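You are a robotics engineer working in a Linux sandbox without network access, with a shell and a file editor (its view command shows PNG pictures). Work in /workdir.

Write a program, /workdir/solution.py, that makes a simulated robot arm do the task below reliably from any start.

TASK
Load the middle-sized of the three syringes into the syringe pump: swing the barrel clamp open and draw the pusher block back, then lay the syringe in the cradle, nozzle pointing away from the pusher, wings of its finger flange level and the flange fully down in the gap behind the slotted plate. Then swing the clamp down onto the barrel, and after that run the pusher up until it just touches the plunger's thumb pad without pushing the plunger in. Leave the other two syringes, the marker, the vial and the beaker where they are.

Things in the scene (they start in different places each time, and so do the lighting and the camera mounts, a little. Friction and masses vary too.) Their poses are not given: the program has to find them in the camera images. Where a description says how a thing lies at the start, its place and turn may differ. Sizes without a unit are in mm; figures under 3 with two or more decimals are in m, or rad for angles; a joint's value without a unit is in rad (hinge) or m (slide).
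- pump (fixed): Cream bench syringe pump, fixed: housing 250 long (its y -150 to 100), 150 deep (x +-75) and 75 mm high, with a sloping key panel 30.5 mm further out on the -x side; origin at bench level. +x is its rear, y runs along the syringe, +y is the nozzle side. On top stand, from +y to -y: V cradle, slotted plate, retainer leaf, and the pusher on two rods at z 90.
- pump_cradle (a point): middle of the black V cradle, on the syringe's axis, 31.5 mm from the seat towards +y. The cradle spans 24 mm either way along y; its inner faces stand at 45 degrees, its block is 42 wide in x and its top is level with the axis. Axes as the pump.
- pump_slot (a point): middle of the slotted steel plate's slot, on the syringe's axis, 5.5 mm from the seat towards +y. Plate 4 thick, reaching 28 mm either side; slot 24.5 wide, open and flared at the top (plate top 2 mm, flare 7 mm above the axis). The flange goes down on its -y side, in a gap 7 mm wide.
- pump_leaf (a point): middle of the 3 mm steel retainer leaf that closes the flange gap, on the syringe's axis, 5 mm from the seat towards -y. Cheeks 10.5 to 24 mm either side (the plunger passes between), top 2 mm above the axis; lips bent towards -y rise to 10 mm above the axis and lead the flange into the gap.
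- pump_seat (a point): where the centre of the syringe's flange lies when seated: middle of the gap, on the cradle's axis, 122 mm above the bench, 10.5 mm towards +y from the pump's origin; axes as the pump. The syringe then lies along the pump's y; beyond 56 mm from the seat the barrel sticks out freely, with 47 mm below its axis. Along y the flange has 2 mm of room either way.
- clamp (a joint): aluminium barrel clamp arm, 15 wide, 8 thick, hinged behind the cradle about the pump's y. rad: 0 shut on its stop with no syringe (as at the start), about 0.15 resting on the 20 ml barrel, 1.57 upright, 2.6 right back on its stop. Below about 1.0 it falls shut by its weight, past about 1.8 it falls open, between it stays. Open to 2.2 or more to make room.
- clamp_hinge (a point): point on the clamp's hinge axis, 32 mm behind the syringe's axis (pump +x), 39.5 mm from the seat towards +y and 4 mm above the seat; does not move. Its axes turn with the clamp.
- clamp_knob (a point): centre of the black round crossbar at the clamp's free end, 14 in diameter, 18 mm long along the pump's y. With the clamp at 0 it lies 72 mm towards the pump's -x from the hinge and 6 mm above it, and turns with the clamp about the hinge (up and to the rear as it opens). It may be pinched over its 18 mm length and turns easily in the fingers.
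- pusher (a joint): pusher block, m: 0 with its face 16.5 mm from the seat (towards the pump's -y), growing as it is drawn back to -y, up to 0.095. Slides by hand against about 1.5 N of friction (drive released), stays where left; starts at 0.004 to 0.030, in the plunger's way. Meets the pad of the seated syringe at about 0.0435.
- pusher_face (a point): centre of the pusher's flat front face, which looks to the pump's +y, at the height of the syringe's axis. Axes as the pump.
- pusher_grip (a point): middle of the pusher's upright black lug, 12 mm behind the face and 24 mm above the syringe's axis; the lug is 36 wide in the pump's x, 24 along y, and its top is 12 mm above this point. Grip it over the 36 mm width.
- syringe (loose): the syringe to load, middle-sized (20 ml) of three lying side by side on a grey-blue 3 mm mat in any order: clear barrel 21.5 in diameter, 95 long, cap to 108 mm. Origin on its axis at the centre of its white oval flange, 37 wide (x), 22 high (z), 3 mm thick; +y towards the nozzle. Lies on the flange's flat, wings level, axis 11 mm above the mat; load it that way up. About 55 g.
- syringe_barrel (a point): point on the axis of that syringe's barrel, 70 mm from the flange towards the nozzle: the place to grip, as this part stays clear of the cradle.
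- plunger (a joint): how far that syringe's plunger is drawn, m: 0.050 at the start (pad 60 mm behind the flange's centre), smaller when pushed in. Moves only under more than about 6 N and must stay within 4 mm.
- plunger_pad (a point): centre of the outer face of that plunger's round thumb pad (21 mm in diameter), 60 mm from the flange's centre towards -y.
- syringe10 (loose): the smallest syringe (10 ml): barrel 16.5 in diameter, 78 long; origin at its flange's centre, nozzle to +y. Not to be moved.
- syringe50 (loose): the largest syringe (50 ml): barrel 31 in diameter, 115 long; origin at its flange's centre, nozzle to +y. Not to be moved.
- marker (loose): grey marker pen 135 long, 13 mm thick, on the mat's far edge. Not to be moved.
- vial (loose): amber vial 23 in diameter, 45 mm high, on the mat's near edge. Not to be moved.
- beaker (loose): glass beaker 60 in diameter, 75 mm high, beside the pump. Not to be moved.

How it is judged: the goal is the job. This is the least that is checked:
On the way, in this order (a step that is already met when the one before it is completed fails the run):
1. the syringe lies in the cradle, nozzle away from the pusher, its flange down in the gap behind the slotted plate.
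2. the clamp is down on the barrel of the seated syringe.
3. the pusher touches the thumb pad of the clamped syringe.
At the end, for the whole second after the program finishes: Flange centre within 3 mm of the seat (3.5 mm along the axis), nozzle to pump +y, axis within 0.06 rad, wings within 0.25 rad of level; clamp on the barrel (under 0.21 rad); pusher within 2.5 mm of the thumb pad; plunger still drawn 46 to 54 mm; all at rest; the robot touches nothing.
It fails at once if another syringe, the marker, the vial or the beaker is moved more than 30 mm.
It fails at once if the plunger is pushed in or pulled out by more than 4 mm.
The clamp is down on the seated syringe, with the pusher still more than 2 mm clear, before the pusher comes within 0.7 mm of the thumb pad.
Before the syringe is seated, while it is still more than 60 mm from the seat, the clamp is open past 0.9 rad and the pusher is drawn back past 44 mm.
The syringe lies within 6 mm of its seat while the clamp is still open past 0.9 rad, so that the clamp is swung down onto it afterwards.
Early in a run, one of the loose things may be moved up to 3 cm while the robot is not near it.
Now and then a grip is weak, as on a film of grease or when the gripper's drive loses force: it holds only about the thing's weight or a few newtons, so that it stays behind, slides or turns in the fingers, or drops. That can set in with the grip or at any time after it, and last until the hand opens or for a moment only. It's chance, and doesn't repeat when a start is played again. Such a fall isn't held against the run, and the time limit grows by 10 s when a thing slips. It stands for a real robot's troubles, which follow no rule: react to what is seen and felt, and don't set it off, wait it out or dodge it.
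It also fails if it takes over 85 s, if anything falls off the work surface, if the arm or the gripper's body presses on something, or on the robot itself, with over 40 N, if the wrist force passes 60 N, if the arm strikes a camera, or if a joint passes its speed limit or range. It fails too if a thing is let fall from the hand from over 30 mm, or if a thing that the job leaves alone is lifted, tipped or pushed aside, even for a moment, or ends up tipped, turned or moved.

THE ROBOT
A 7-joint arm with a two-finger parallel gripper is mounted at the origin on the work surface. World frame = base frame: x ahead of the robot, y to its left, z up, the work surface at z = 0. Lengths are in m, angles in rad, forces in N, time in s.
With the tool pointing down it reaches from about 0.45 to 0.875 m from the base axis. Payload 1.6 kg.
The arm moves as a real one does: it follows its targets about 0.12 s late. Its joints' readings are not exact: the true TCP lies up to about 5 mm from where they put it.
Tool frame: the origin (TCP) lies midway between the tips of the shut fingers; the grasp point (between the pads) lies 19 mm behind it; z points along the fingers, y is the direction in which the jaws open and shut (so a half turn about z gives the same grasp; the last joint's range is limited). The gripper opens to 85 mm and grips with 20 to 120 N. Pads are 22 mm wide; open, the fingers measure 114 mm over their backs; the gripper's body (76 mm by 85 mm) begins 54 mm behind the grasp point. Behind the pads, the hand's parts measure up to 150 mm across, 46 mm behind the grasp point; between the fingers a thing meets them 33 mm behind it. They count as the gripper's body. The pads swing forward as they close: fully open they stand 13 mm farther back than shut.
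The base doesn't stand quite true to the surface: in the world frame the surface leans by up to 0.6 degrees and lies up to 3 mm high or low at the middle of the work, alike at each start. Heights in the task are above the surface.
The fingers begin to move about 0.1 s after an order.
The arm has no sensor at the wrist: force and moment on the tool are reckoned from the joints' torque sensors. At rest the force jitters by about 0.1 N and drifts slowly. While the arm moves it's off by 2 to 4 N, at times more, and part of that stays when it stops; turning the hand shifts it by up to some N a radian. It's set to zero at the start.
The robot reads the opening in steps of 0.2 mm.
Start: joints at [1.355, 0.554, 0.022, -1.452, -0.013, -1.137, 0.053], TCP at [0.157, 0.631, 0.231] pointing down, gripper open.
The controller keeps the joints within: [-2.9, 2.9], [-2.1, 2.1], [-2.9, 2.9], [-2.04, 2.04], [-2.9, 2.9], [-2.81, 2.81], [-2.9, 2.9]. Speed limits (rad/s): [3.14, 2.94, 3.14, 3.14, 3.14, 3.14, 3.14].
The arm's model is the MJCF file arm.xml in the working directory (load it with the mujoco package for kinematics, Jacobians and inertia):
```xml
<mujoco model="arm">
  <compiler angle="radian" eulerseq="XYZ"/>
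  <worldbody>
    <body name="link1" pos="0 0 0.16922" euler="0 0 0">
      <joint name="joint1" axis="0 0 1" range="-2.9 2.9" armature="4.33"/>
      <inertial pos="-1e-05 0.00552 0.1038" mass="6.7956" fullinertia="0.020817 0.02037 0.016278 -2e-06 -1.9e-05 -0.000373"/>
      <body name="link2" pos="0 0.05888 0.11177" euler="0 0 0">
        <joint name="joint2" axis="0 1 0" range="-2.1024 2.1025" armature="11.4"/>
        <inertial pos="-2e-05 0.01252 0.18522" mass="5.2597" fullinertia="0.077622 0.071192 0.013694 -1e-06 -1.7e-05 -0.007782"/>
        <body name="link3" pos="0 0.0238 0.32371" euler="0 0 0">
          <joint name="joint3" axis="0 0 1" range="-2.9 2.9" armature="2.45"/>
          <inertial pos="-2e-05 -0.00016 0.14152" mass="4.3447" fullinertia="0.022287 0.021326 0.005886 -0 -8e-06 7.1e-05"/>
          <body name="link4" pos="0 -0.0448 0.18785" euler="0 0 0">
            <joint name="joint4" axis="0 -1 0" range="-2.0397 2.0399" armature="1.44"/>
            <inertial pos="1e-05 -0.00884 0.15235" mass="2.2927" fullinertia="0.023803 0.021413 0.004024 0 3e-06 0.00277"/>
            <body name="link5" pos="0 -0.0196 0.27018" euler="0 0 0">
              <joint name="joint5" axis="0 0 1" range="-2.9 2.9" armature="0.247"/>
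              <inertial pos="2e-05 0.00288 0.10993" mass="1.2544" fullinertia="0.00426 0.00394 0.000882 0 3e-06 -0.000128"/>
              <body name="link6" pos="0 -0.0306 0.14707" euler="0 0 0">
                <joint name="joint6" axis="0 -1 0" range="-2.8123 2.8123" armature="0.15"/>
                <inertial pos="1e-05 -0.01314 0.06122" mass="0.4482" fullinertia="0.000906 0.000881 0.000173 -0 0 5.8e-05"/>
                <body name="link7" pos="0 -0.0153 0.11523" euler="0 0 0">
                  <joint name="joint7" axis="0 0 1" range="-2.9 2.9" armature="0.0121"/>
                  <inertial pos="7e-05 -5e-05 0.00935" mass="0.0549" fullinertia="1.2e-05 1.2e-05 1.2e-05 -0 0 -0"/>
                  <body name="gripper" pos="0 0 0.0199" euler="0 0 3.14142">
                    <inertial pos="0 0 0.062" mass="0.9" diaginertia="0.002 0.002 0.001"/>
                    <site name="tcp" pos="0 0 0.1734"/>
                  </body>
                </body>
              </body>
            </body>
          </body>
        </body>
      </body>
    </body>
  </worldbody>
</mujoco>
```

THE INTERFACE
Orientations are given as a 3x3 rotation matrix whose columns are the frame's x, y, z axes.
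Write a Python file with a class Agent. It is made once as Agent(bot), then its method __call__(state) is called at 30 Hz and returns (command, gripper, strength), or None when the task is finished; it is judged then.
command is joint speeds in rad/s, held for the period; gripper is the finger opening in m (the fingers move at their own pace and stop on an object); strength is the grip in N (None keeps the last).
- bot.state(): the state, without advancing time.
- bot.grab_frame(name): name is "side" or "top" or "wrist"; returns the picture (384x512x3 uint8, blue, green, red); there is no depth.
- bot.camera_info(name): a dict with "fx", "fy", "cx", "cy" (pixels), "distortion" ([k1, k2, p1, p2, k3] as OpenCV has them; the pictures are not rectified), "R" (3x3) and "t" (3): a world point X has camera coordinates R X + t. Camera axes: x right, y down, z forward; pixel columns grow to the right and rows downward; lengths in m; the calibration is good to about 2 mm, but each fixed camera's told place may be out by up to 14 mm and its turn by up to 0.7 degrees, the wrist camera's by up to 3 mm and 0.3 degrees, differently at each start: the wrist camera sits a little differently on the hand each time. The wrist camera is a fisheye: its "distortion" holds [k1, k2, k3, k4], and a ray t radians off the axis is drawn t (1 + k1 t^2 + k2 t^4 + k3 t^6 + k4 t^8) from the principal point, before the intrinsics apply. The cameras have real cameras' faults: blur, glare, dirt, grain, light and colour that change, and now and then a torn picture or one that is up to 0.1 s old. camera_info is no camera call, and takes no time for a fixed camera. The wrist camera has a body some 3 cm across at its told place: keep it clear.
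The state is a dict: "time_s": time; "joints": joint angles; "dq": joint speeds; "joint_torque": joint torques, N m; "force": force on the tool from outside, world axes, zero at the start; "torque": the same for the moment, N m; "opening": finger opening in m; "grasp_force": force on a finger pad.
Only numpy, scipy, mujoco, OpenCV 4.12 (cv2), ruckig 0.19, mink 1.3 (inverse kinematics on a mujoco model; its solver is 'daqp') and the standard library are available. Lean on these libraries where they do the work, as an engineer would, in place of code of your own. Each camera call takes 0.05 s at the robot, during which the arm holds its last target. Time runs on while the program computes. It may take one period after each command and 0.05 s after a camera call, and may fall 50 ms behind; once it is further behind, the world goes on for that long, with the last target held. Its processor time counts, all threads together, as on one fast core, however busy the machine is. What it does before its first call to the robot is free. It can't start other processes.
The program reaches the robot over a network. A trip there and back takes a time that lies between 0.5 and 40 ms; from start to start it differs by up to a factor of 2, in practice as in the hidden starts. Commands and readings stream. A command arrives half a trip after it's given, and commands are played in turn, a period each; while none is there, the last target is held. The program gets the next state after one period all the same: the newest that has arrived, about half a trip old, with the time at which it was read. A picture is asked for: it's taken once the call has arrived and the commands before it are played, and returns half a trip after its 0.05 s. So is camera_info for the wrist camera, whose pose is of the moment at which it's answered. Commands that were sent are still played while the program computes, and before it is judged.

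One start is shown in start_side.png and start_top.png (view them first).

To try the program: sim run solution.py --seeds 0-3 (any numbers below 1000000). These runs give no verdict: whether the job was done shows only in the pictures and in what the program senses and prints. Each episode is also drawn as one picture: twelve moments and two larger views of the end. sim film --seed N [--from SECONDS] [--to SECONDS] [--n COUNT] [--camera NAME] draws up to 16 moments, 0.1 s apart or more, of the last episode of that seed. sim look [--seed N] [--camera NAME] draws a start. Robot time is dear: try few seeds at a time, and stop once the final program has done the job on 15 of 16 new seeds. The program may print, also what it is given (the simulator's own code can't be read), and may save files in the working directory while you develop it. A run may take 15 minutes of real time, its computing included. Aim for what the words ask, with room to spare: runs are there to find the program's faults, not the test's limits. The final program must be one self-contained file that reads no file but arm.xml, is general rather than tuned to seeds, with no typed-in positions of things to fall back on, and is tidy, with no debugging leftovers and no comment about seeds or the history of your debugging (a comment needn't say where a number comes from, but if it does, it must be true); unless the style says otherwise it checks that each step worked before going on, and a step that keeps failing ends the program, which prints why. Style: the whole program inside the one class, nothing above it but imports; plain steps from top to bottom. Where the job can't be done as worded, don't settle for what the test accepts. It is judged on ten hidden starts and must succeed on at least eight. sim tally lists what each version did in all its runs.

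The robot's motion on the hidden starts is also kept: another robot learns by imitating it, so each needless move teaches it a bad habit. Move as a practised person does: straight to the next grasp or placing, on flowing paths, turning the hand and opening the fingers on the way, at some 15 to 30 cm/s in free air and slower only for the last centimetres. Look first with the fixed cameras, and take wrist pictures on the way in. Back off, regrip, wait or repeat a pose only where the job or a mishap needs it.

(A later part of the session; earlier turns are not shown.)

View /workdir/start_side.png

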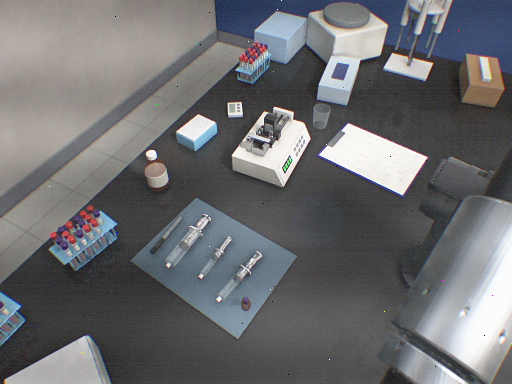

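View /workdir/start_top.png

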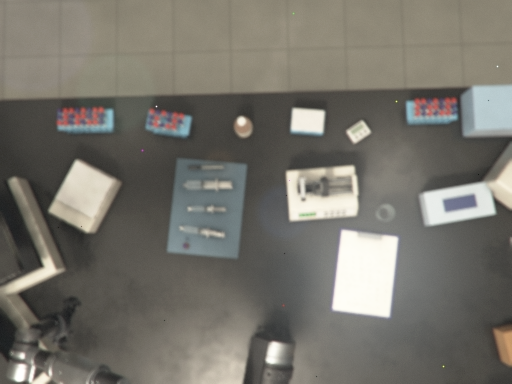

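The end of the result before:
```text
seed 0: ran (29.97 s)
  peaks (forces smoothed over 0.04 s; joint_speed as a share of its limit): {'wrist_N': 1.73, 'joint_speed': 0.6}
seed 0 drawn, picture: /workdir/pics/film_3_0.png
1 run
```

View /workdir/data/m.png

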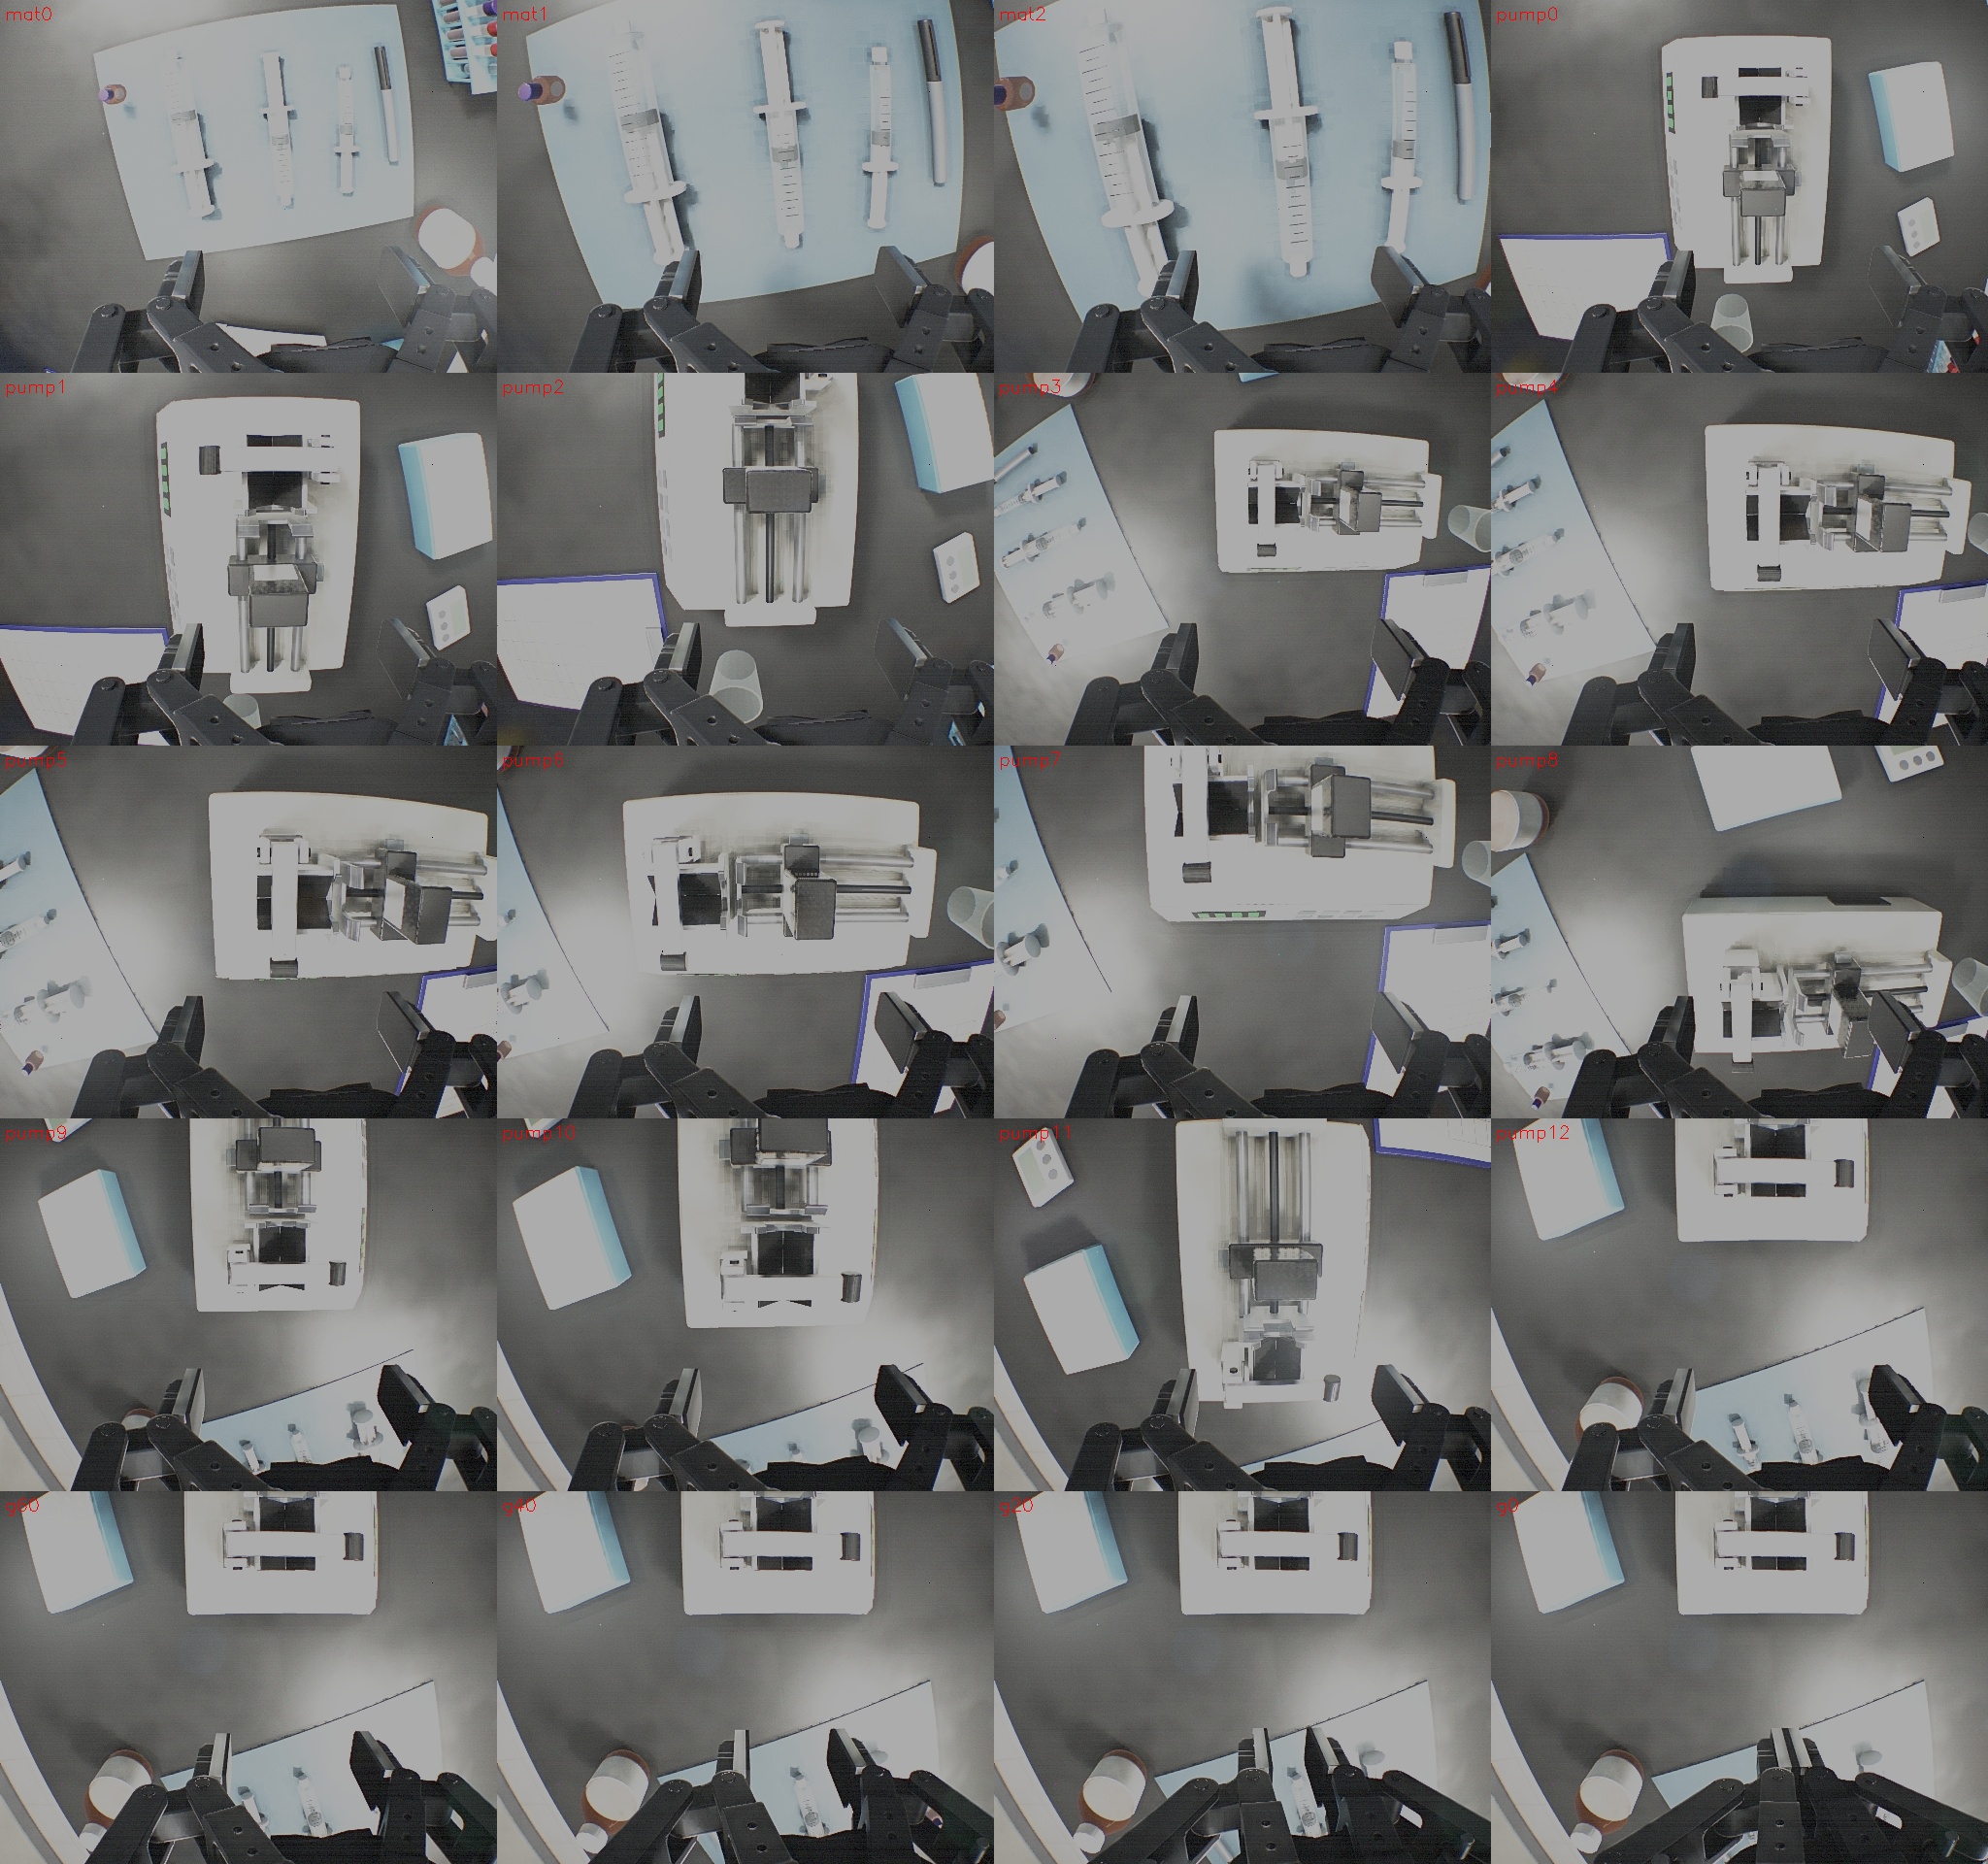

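```bash
cd /workdir; python -c "
import pickle,cv2,numpy as np
S,L=pickle.load(open('data/p1.pkl','rb'))
D={s['name']:s['img'] for s in S}
z=lambda n,x,y:cv2.resize(cv2.convertScaleAbs(D[n][y:y+300,x:x+300],alpha=1.35),None,fx=3,fy=3,interpolation=cv2.INTER_CUBIC)
cv2.imwrite('data/m.png',np.vstack([np.hstack([z('pump1',120,10),z('pump6',110,20)]),np.hstack([z('pump10',130,0),z('mat1',150,0)])]))
np.set_printoptions(precision=4,suppress=True,linewidth=200)
for st,q,p in L[-200::6]: print(round(st['time_s'],2),(st['joints']-q)*1000,st['force'],st['opening'],st['grasp_force'])
"
```

View /workdir/data/m.png

View /workdir/pics/film_3_0.png

```text
21.59 [-1.2818 -0.3389  0.0042  0.1333  0.9431  0.5195  0.651 ] [ -2.4205 -14.3249  -2.2703] 0.08505 0.0
21.87 [-0.686  -0.3086  0.3915  0.8394  0.1704  0.1023 -0.2926] [ -2.708  -14.4888  -1.1156] 0.08505 0.0
22.07 [-38.8535  -0.2833   3.5757   3.1021  -2.3605  -0.2294 -33.0717] [ -2.959  -17.9315   0.1711] 0.08505 0.0
22.27 [-70.5105  -5.7832   0.4532  -6.5479  -4.0484   3.9267 -70.1348] [ -4.1125 -16.3019  -1.3025] 0.08505 0.0
22.47 [-30.2595  -6.0321  -3.0524  -8.5441  -1.759    3.9797 -40.329 ] [ -3.9116 -14.9533  -1.3497] 0.08505 0.0
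22.67 [ 1.4112 -0.865  -0.0635  0.3375 -1.233   0.359  -3.3481] [ -3.3408 -16.9002  -1.3745] 0.08505 0.0
22.87 [ 0.7465 -0.6336 -0.0981  0.4925 -0.6732  0.0511 -0.1651] [ -2.9773 -15.6815  -1.1053] 0.08505 0.0
23.13 [-0.2091 -0.1055 -0.0978  0.9355 -0.2616  0.0614 -0.0433] [ -2.9955 -16.9549  -0.4545] 0.078435 0.0
23.33 [-0.1888 -0.0112 -0.1041  0.9734 -0.1658  0.0441 -0.0476] [ -3.3338 -16.605   -0.5905] 0.059913 0.0
23.53 [-0.2208  0.0075 -0.1064  0.9667 -0.1084  0.0557 -0.0162] [ -3.4092 -16.5188  -0.5504] 0.059913 0.0
23.81 [-0.2147 -0.0025 -0.1159  0.9621 -0.0983 -0.128  -0.0098] [ -3.3417 -16.7011  -0.694 ] 0.05292 0.0
24.01 [-0.2222 -0.0117 -0.1047  0.9863 -0.1036 -0.1277 -0.0223] [ -3.439  -16.7637  -0.7475] 0.040068 0.0
24.21 [-0.2262 -0.0135 -0.0797  0.9736 -0.105  -0.1314 -0.0184] [ -3.1893 -16.7411  -0.95  ] 0.040068 0.0
24.48 [-0.227  -0.0104 -0.0868  1.2084 -0.0753 -0.1524 -0.0252] [ -3.1758 -16.994   -0.8276] 0.032886000000000006 0.0
24.68 [-0.2327 -0.0221 -0.1045  1.2267 -0.0921 -0.1255 -0.0076] [ -3.2958 -16.8364  -0.4738] 0.020034 0.0
24.88 [-0.2172 -0.0299 -0.109   1.2526 -0.116  -0.1375  0.0015] [ -3.352  -16.8517  -0.4031] 0.020034 0.0
25.16 [-0.2283 -0.0106 -0.0896  1.2067 -0.0893 -0.1593 -0.0297] [ -3.3026 -16.9707  -0.5323] 0.012852 0.0
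25.36 [-0.2118  0.0044 -0.1162  1.2298 -0.0771 -0.1516 -0.0443] [ -3.277  -16.8303  -0.6847] 0.0 0.0
25.56 [-0.2078 -0.0307 -0.0943  1.2265 -0.1125 -0.1318 -0.0264] [ -3.399  -16.8202  -0.6019] 0.0 0.0
25.83 [-0.1603 -0.0093 -0.0892  1.2535 -0.0911 -0.133   0.0525] [ -3.2719 -16.9565  -0.3816] 0.0 0.0
26.03 [ 0.383   0.0702 -0.0152  1.4591 -0.0962 -0.2521  0.7642] [ -3.27   -16.7533  -0.2718] 0.0 0.0
26.23 [ 0.7581  0.32    0.172   1.9926 -0.1432 -0.4591  1.5958] [ -3.5833 -16.9779  -1.0372] 0.0 0.0
26.43 [ 1.4835  0.6921  0.4759  2.8672 -0.2099 -0.7932  2.0348] [ -4.3606 -17.0508  -0.8389] 0.0 0.0
26.63 [ 2.0872  1.2717  0.8449  2.3931  0.0639 -1.3307  2.6638] [ -3.9379 -16.0673  -1.4716] 0.0 0.0
26.83 [ 2.5866  1.3944  0.6063  2.1365 -0.002  -0.7526  3.1908] [ -2.7724 -16.1378  -0.6572] 0.0 0.0
27.03 [ 2.8954  0.6326  0.3269  2.0902 -0.0846 -0.568   3.5442] [ -2.4015 -14.0725  -0.881 ] 0.0 0.0
27.23 [ 3.0236  0.468   0.2591  2.0253 -0.1857 -0.464   3.691 ] [ -2.3236 -13.4738  -1.2264] 0.0 0.0
27.43 [ 2.9536  0.4057  0.198   1.9335 -0.2294 -0.392   3.5543] [ -2.0593 -14.0753   0.2699] 0.0 0.0
27.63 [ 2.6679  0.3555  0.1237  1.8087 -0.1438 -0.3365  3.1784] [ -3.8954 -13.5433  -1.0896] 0.0 0.0
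27.83 [ 2.2073  0.2849  0.0778  1.6818  0.0385 -0.268   2.6048] [ -4.1926 -13.9772  -1.1884] 0.0 0.0
28.03 [ 1.6018  0.1705  0.0186  1.4656  0.0665 -0.1635  1.8898] [ -4.3203 -14.3237   0.0284] 0.0 0.0
28.23 [ 0.9914  0.1106 -0.0175  1.2688  0.0526 -0.0876  1.1353] [ -3.6982 -14.4685  -1.1864] 0.0 0.0
28.43 [ 0.4467  0.0467 -0.0681  1.1337  0.0167 -0.0724  0.5001] [ -2.7912 -14.2852  -0.4181] 0.0 0.0
28.63 [ 0.0966  0.0143 -0.0766  1.0383  0.0479  0.0024  0.0795] [ -2.0704 -14.3606  -0.66  ] 0.0 0.0
```

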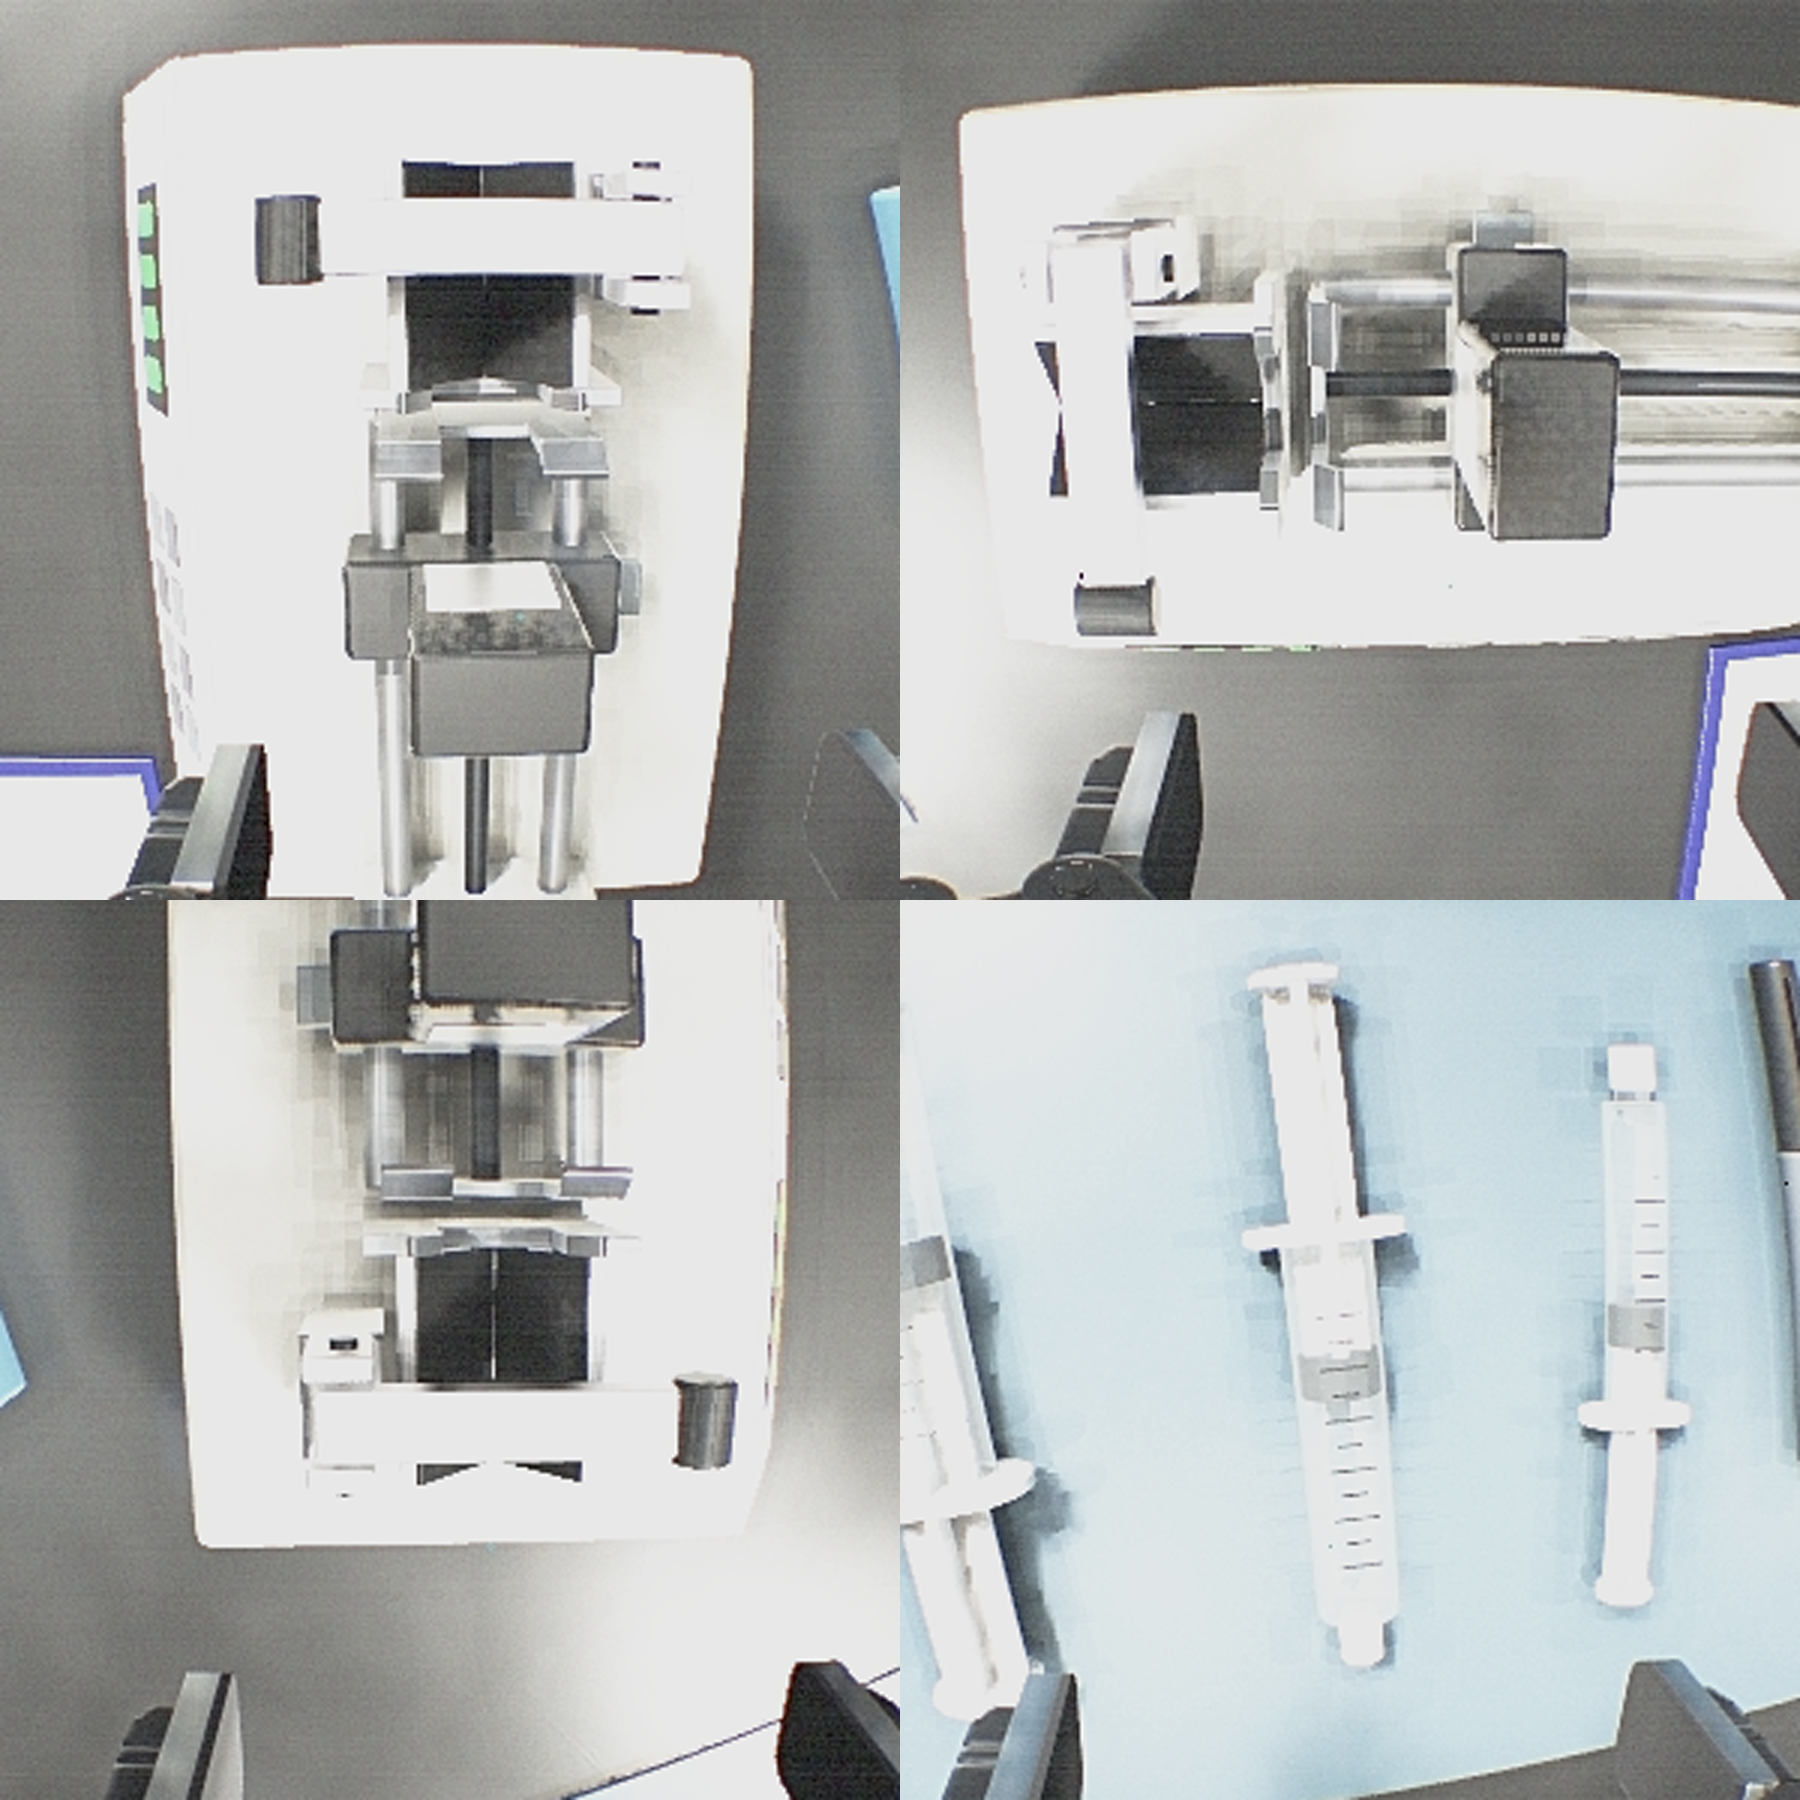

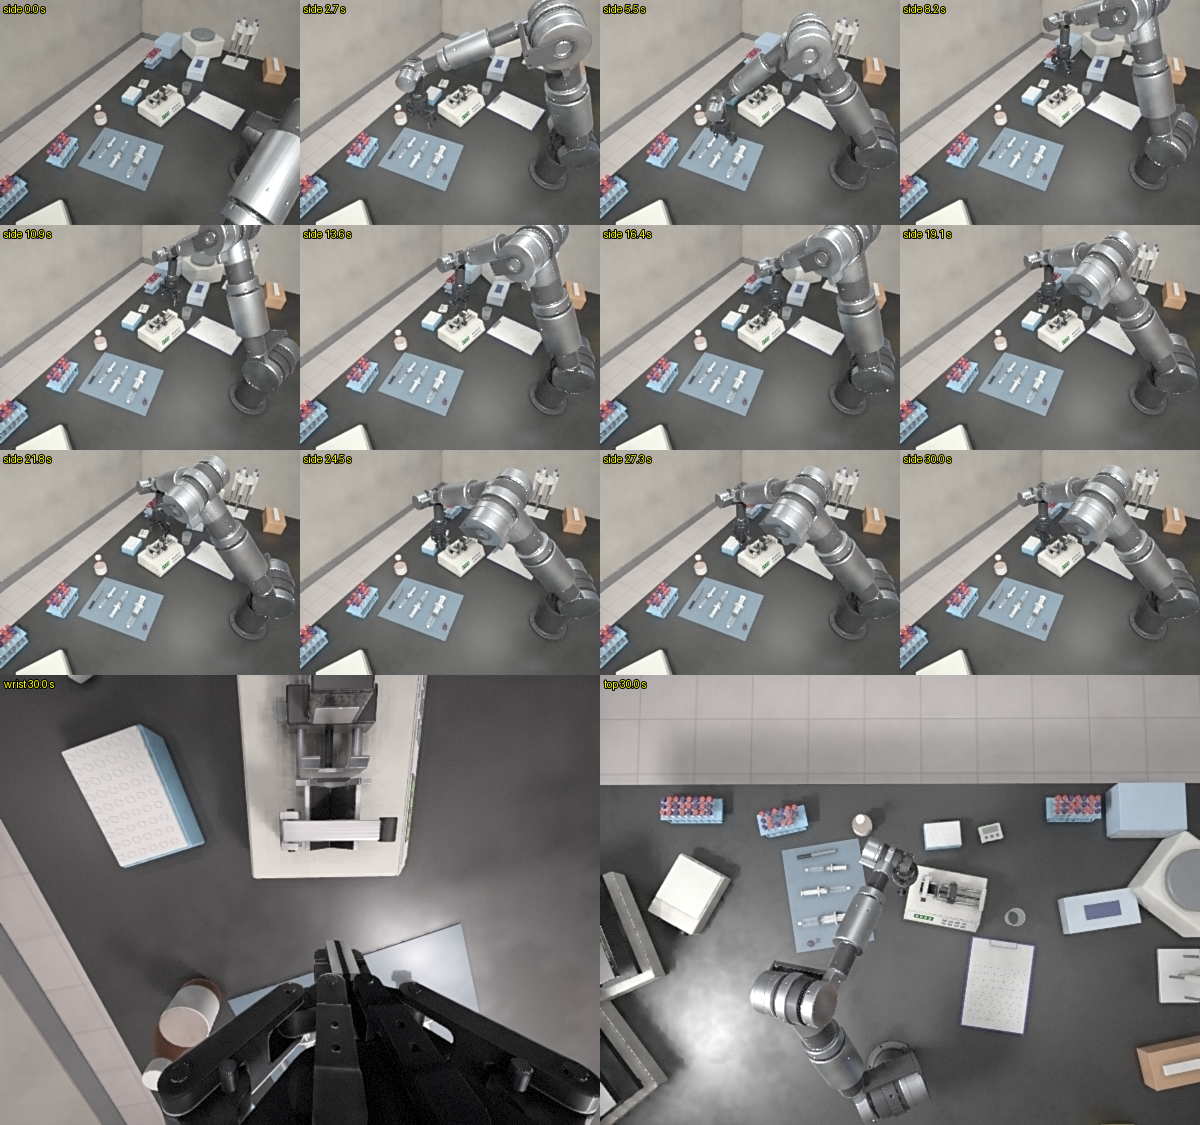

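```bash
cd /workdir; for s in 1 2 3 4 5 6 7 8 9 10 11 12; do sim look --seed $s --camera wrist; done | awk '{print $2}' > data/wl.txt; python -c "
import cv2,numpy as np
ims=[cv2.imread(f.strip())[224:] for f in open('data/wl.txt')]
ims=[cv2.resize(i,None,fx=1.3,fy=1.3,interpolation=cv2.INTER_CUBIC) for i in ims]
cv2.imwrite('data/m.png',np.vstack([np.hstack(ims[i:i+3]) for i in (0,3,6,9)]))"
cat > dev/lib.py <<'E'
import numpy as np, cv2, pickle
from scipy.spatial.transform import Rotation as Rot
np.set_printoptions(precision=3,suppress=True,linewidth=200)
def proj(info,X):
    P=X@info['R'].T+info['t']
    if len(info['distortion'])==4:
        r=np.hypot(P[...,0],P[...,1]); t=np.arctan2(r,P[...,2]); k=t*(1+info['distortion'][0]*t*t)/np.maximum(r,1e-9)
    else: k=1/P[...,2]
    return np.stack([P[...,0]*k*info['fx']+info['cx'],P[...,1]*k*info['fy']+info['cy']],-1)
def rect(img,info,T,xs,ys,z):
    X,Y=np.meshgrid(xs,ys); P=np.stack([X,Y,0*X+z],-1)/1000@T[:3,:3].T+T[:3,3]
    uv=proj(info,P).astype('f4'); return cv2.remap(img,uv[...,0],uv[...,1],cv2.INTER_CUBIC)
def mk(p):
    T=np.eye(4); T[:3,:3]=Rot.from_rotvec([p[3],p[4],0]).as_matrix()@Rot.from_rotvec([0,0,p[5]]).as_matrix(); T[:3,3]=p[:3]; return T
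E
cat > dev/g1.py <<'E'
from lib import *
from scipy.optimize import least_squares
S,L=pickle.load(open('data/p1.pkl','rb')); D={s['name']:s for s in S}
# knob centre, lug top centre, housing corner (75,100,75) clicked in three views
obs=[('pump1',[-40,50,132],(120+288/3,10+241/3)),('pump1',[75,100,75],(120+752/3,10+58/3)),('pump1',[75,-150,75],(120+701/3,10+882/3)),
('pump6',[-40,50,132],(110+215/3,20+610/3)),('pump6',[75,100,75],(110+58/3,20+114/3)),
('pump10',[-40,50,132],(130+707/3,(1422-900)/3)),('pump10',[75,100,75],(130+198/3,(1548-900)/3))]
def f(p):
    T=mk([p[0],p[1],p[2],0,0,p[3]]); return np.concatenate([proj(D[n]['info'],T[:3,:3]@np.array(X)/1000+T[:3,3])-uv for n,X,uv in obs])
r=least_squares(f,[.585,-.155,0,-.2]); print(r.x,r.fun)
T=mk([*r.x[:3],0,0,r.x[3]])
xs=np.arange(-120,90,.35); ys=np.arange(110,-170,-.35)
ims=[]
for n,z in [('pump1',122),('pump6',122),('pump10',122),('pump1',75),('pump7',75),('pump11',75)]:
    im=cv2.convertScaleAbs(rect(D[n]['img'],D[n]['info'],T,xs,ys,z),alpha=1.35)
    for x in range(-100,90,20): u=int((x+120)/.35); cv2.line(im,(u,0),(u,12),(0,0,255)); cv2.putText(im,str(x),(u-10,24),0,.4,(0,0,255))
    for y in range(-160,110,20): u=int((110-y)/.35); cv2.line(im,(0,u),(12,u),(0,0,255)); cv2.putText(im,str(y),(14,u+4),0,.4,(0,0,255))
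    ims.append(im)
cv2.imwrite('data/m2.png',np.vstack([np.hstack(ims[:3]),np.hstack(ims[3:])]))
E
python dev/g1.py
```

View /workdir/data/m.png

View /workdir/data/m2.png

```text
[ 0.581 -0.155  0.003 -0.18 ] [-2.725 -1.592  0.531 -2.601 -1.11   0.687  0.714 -1.771 -1.716 -2.695  0.556 -3.39  -0.353 -0.178]
```

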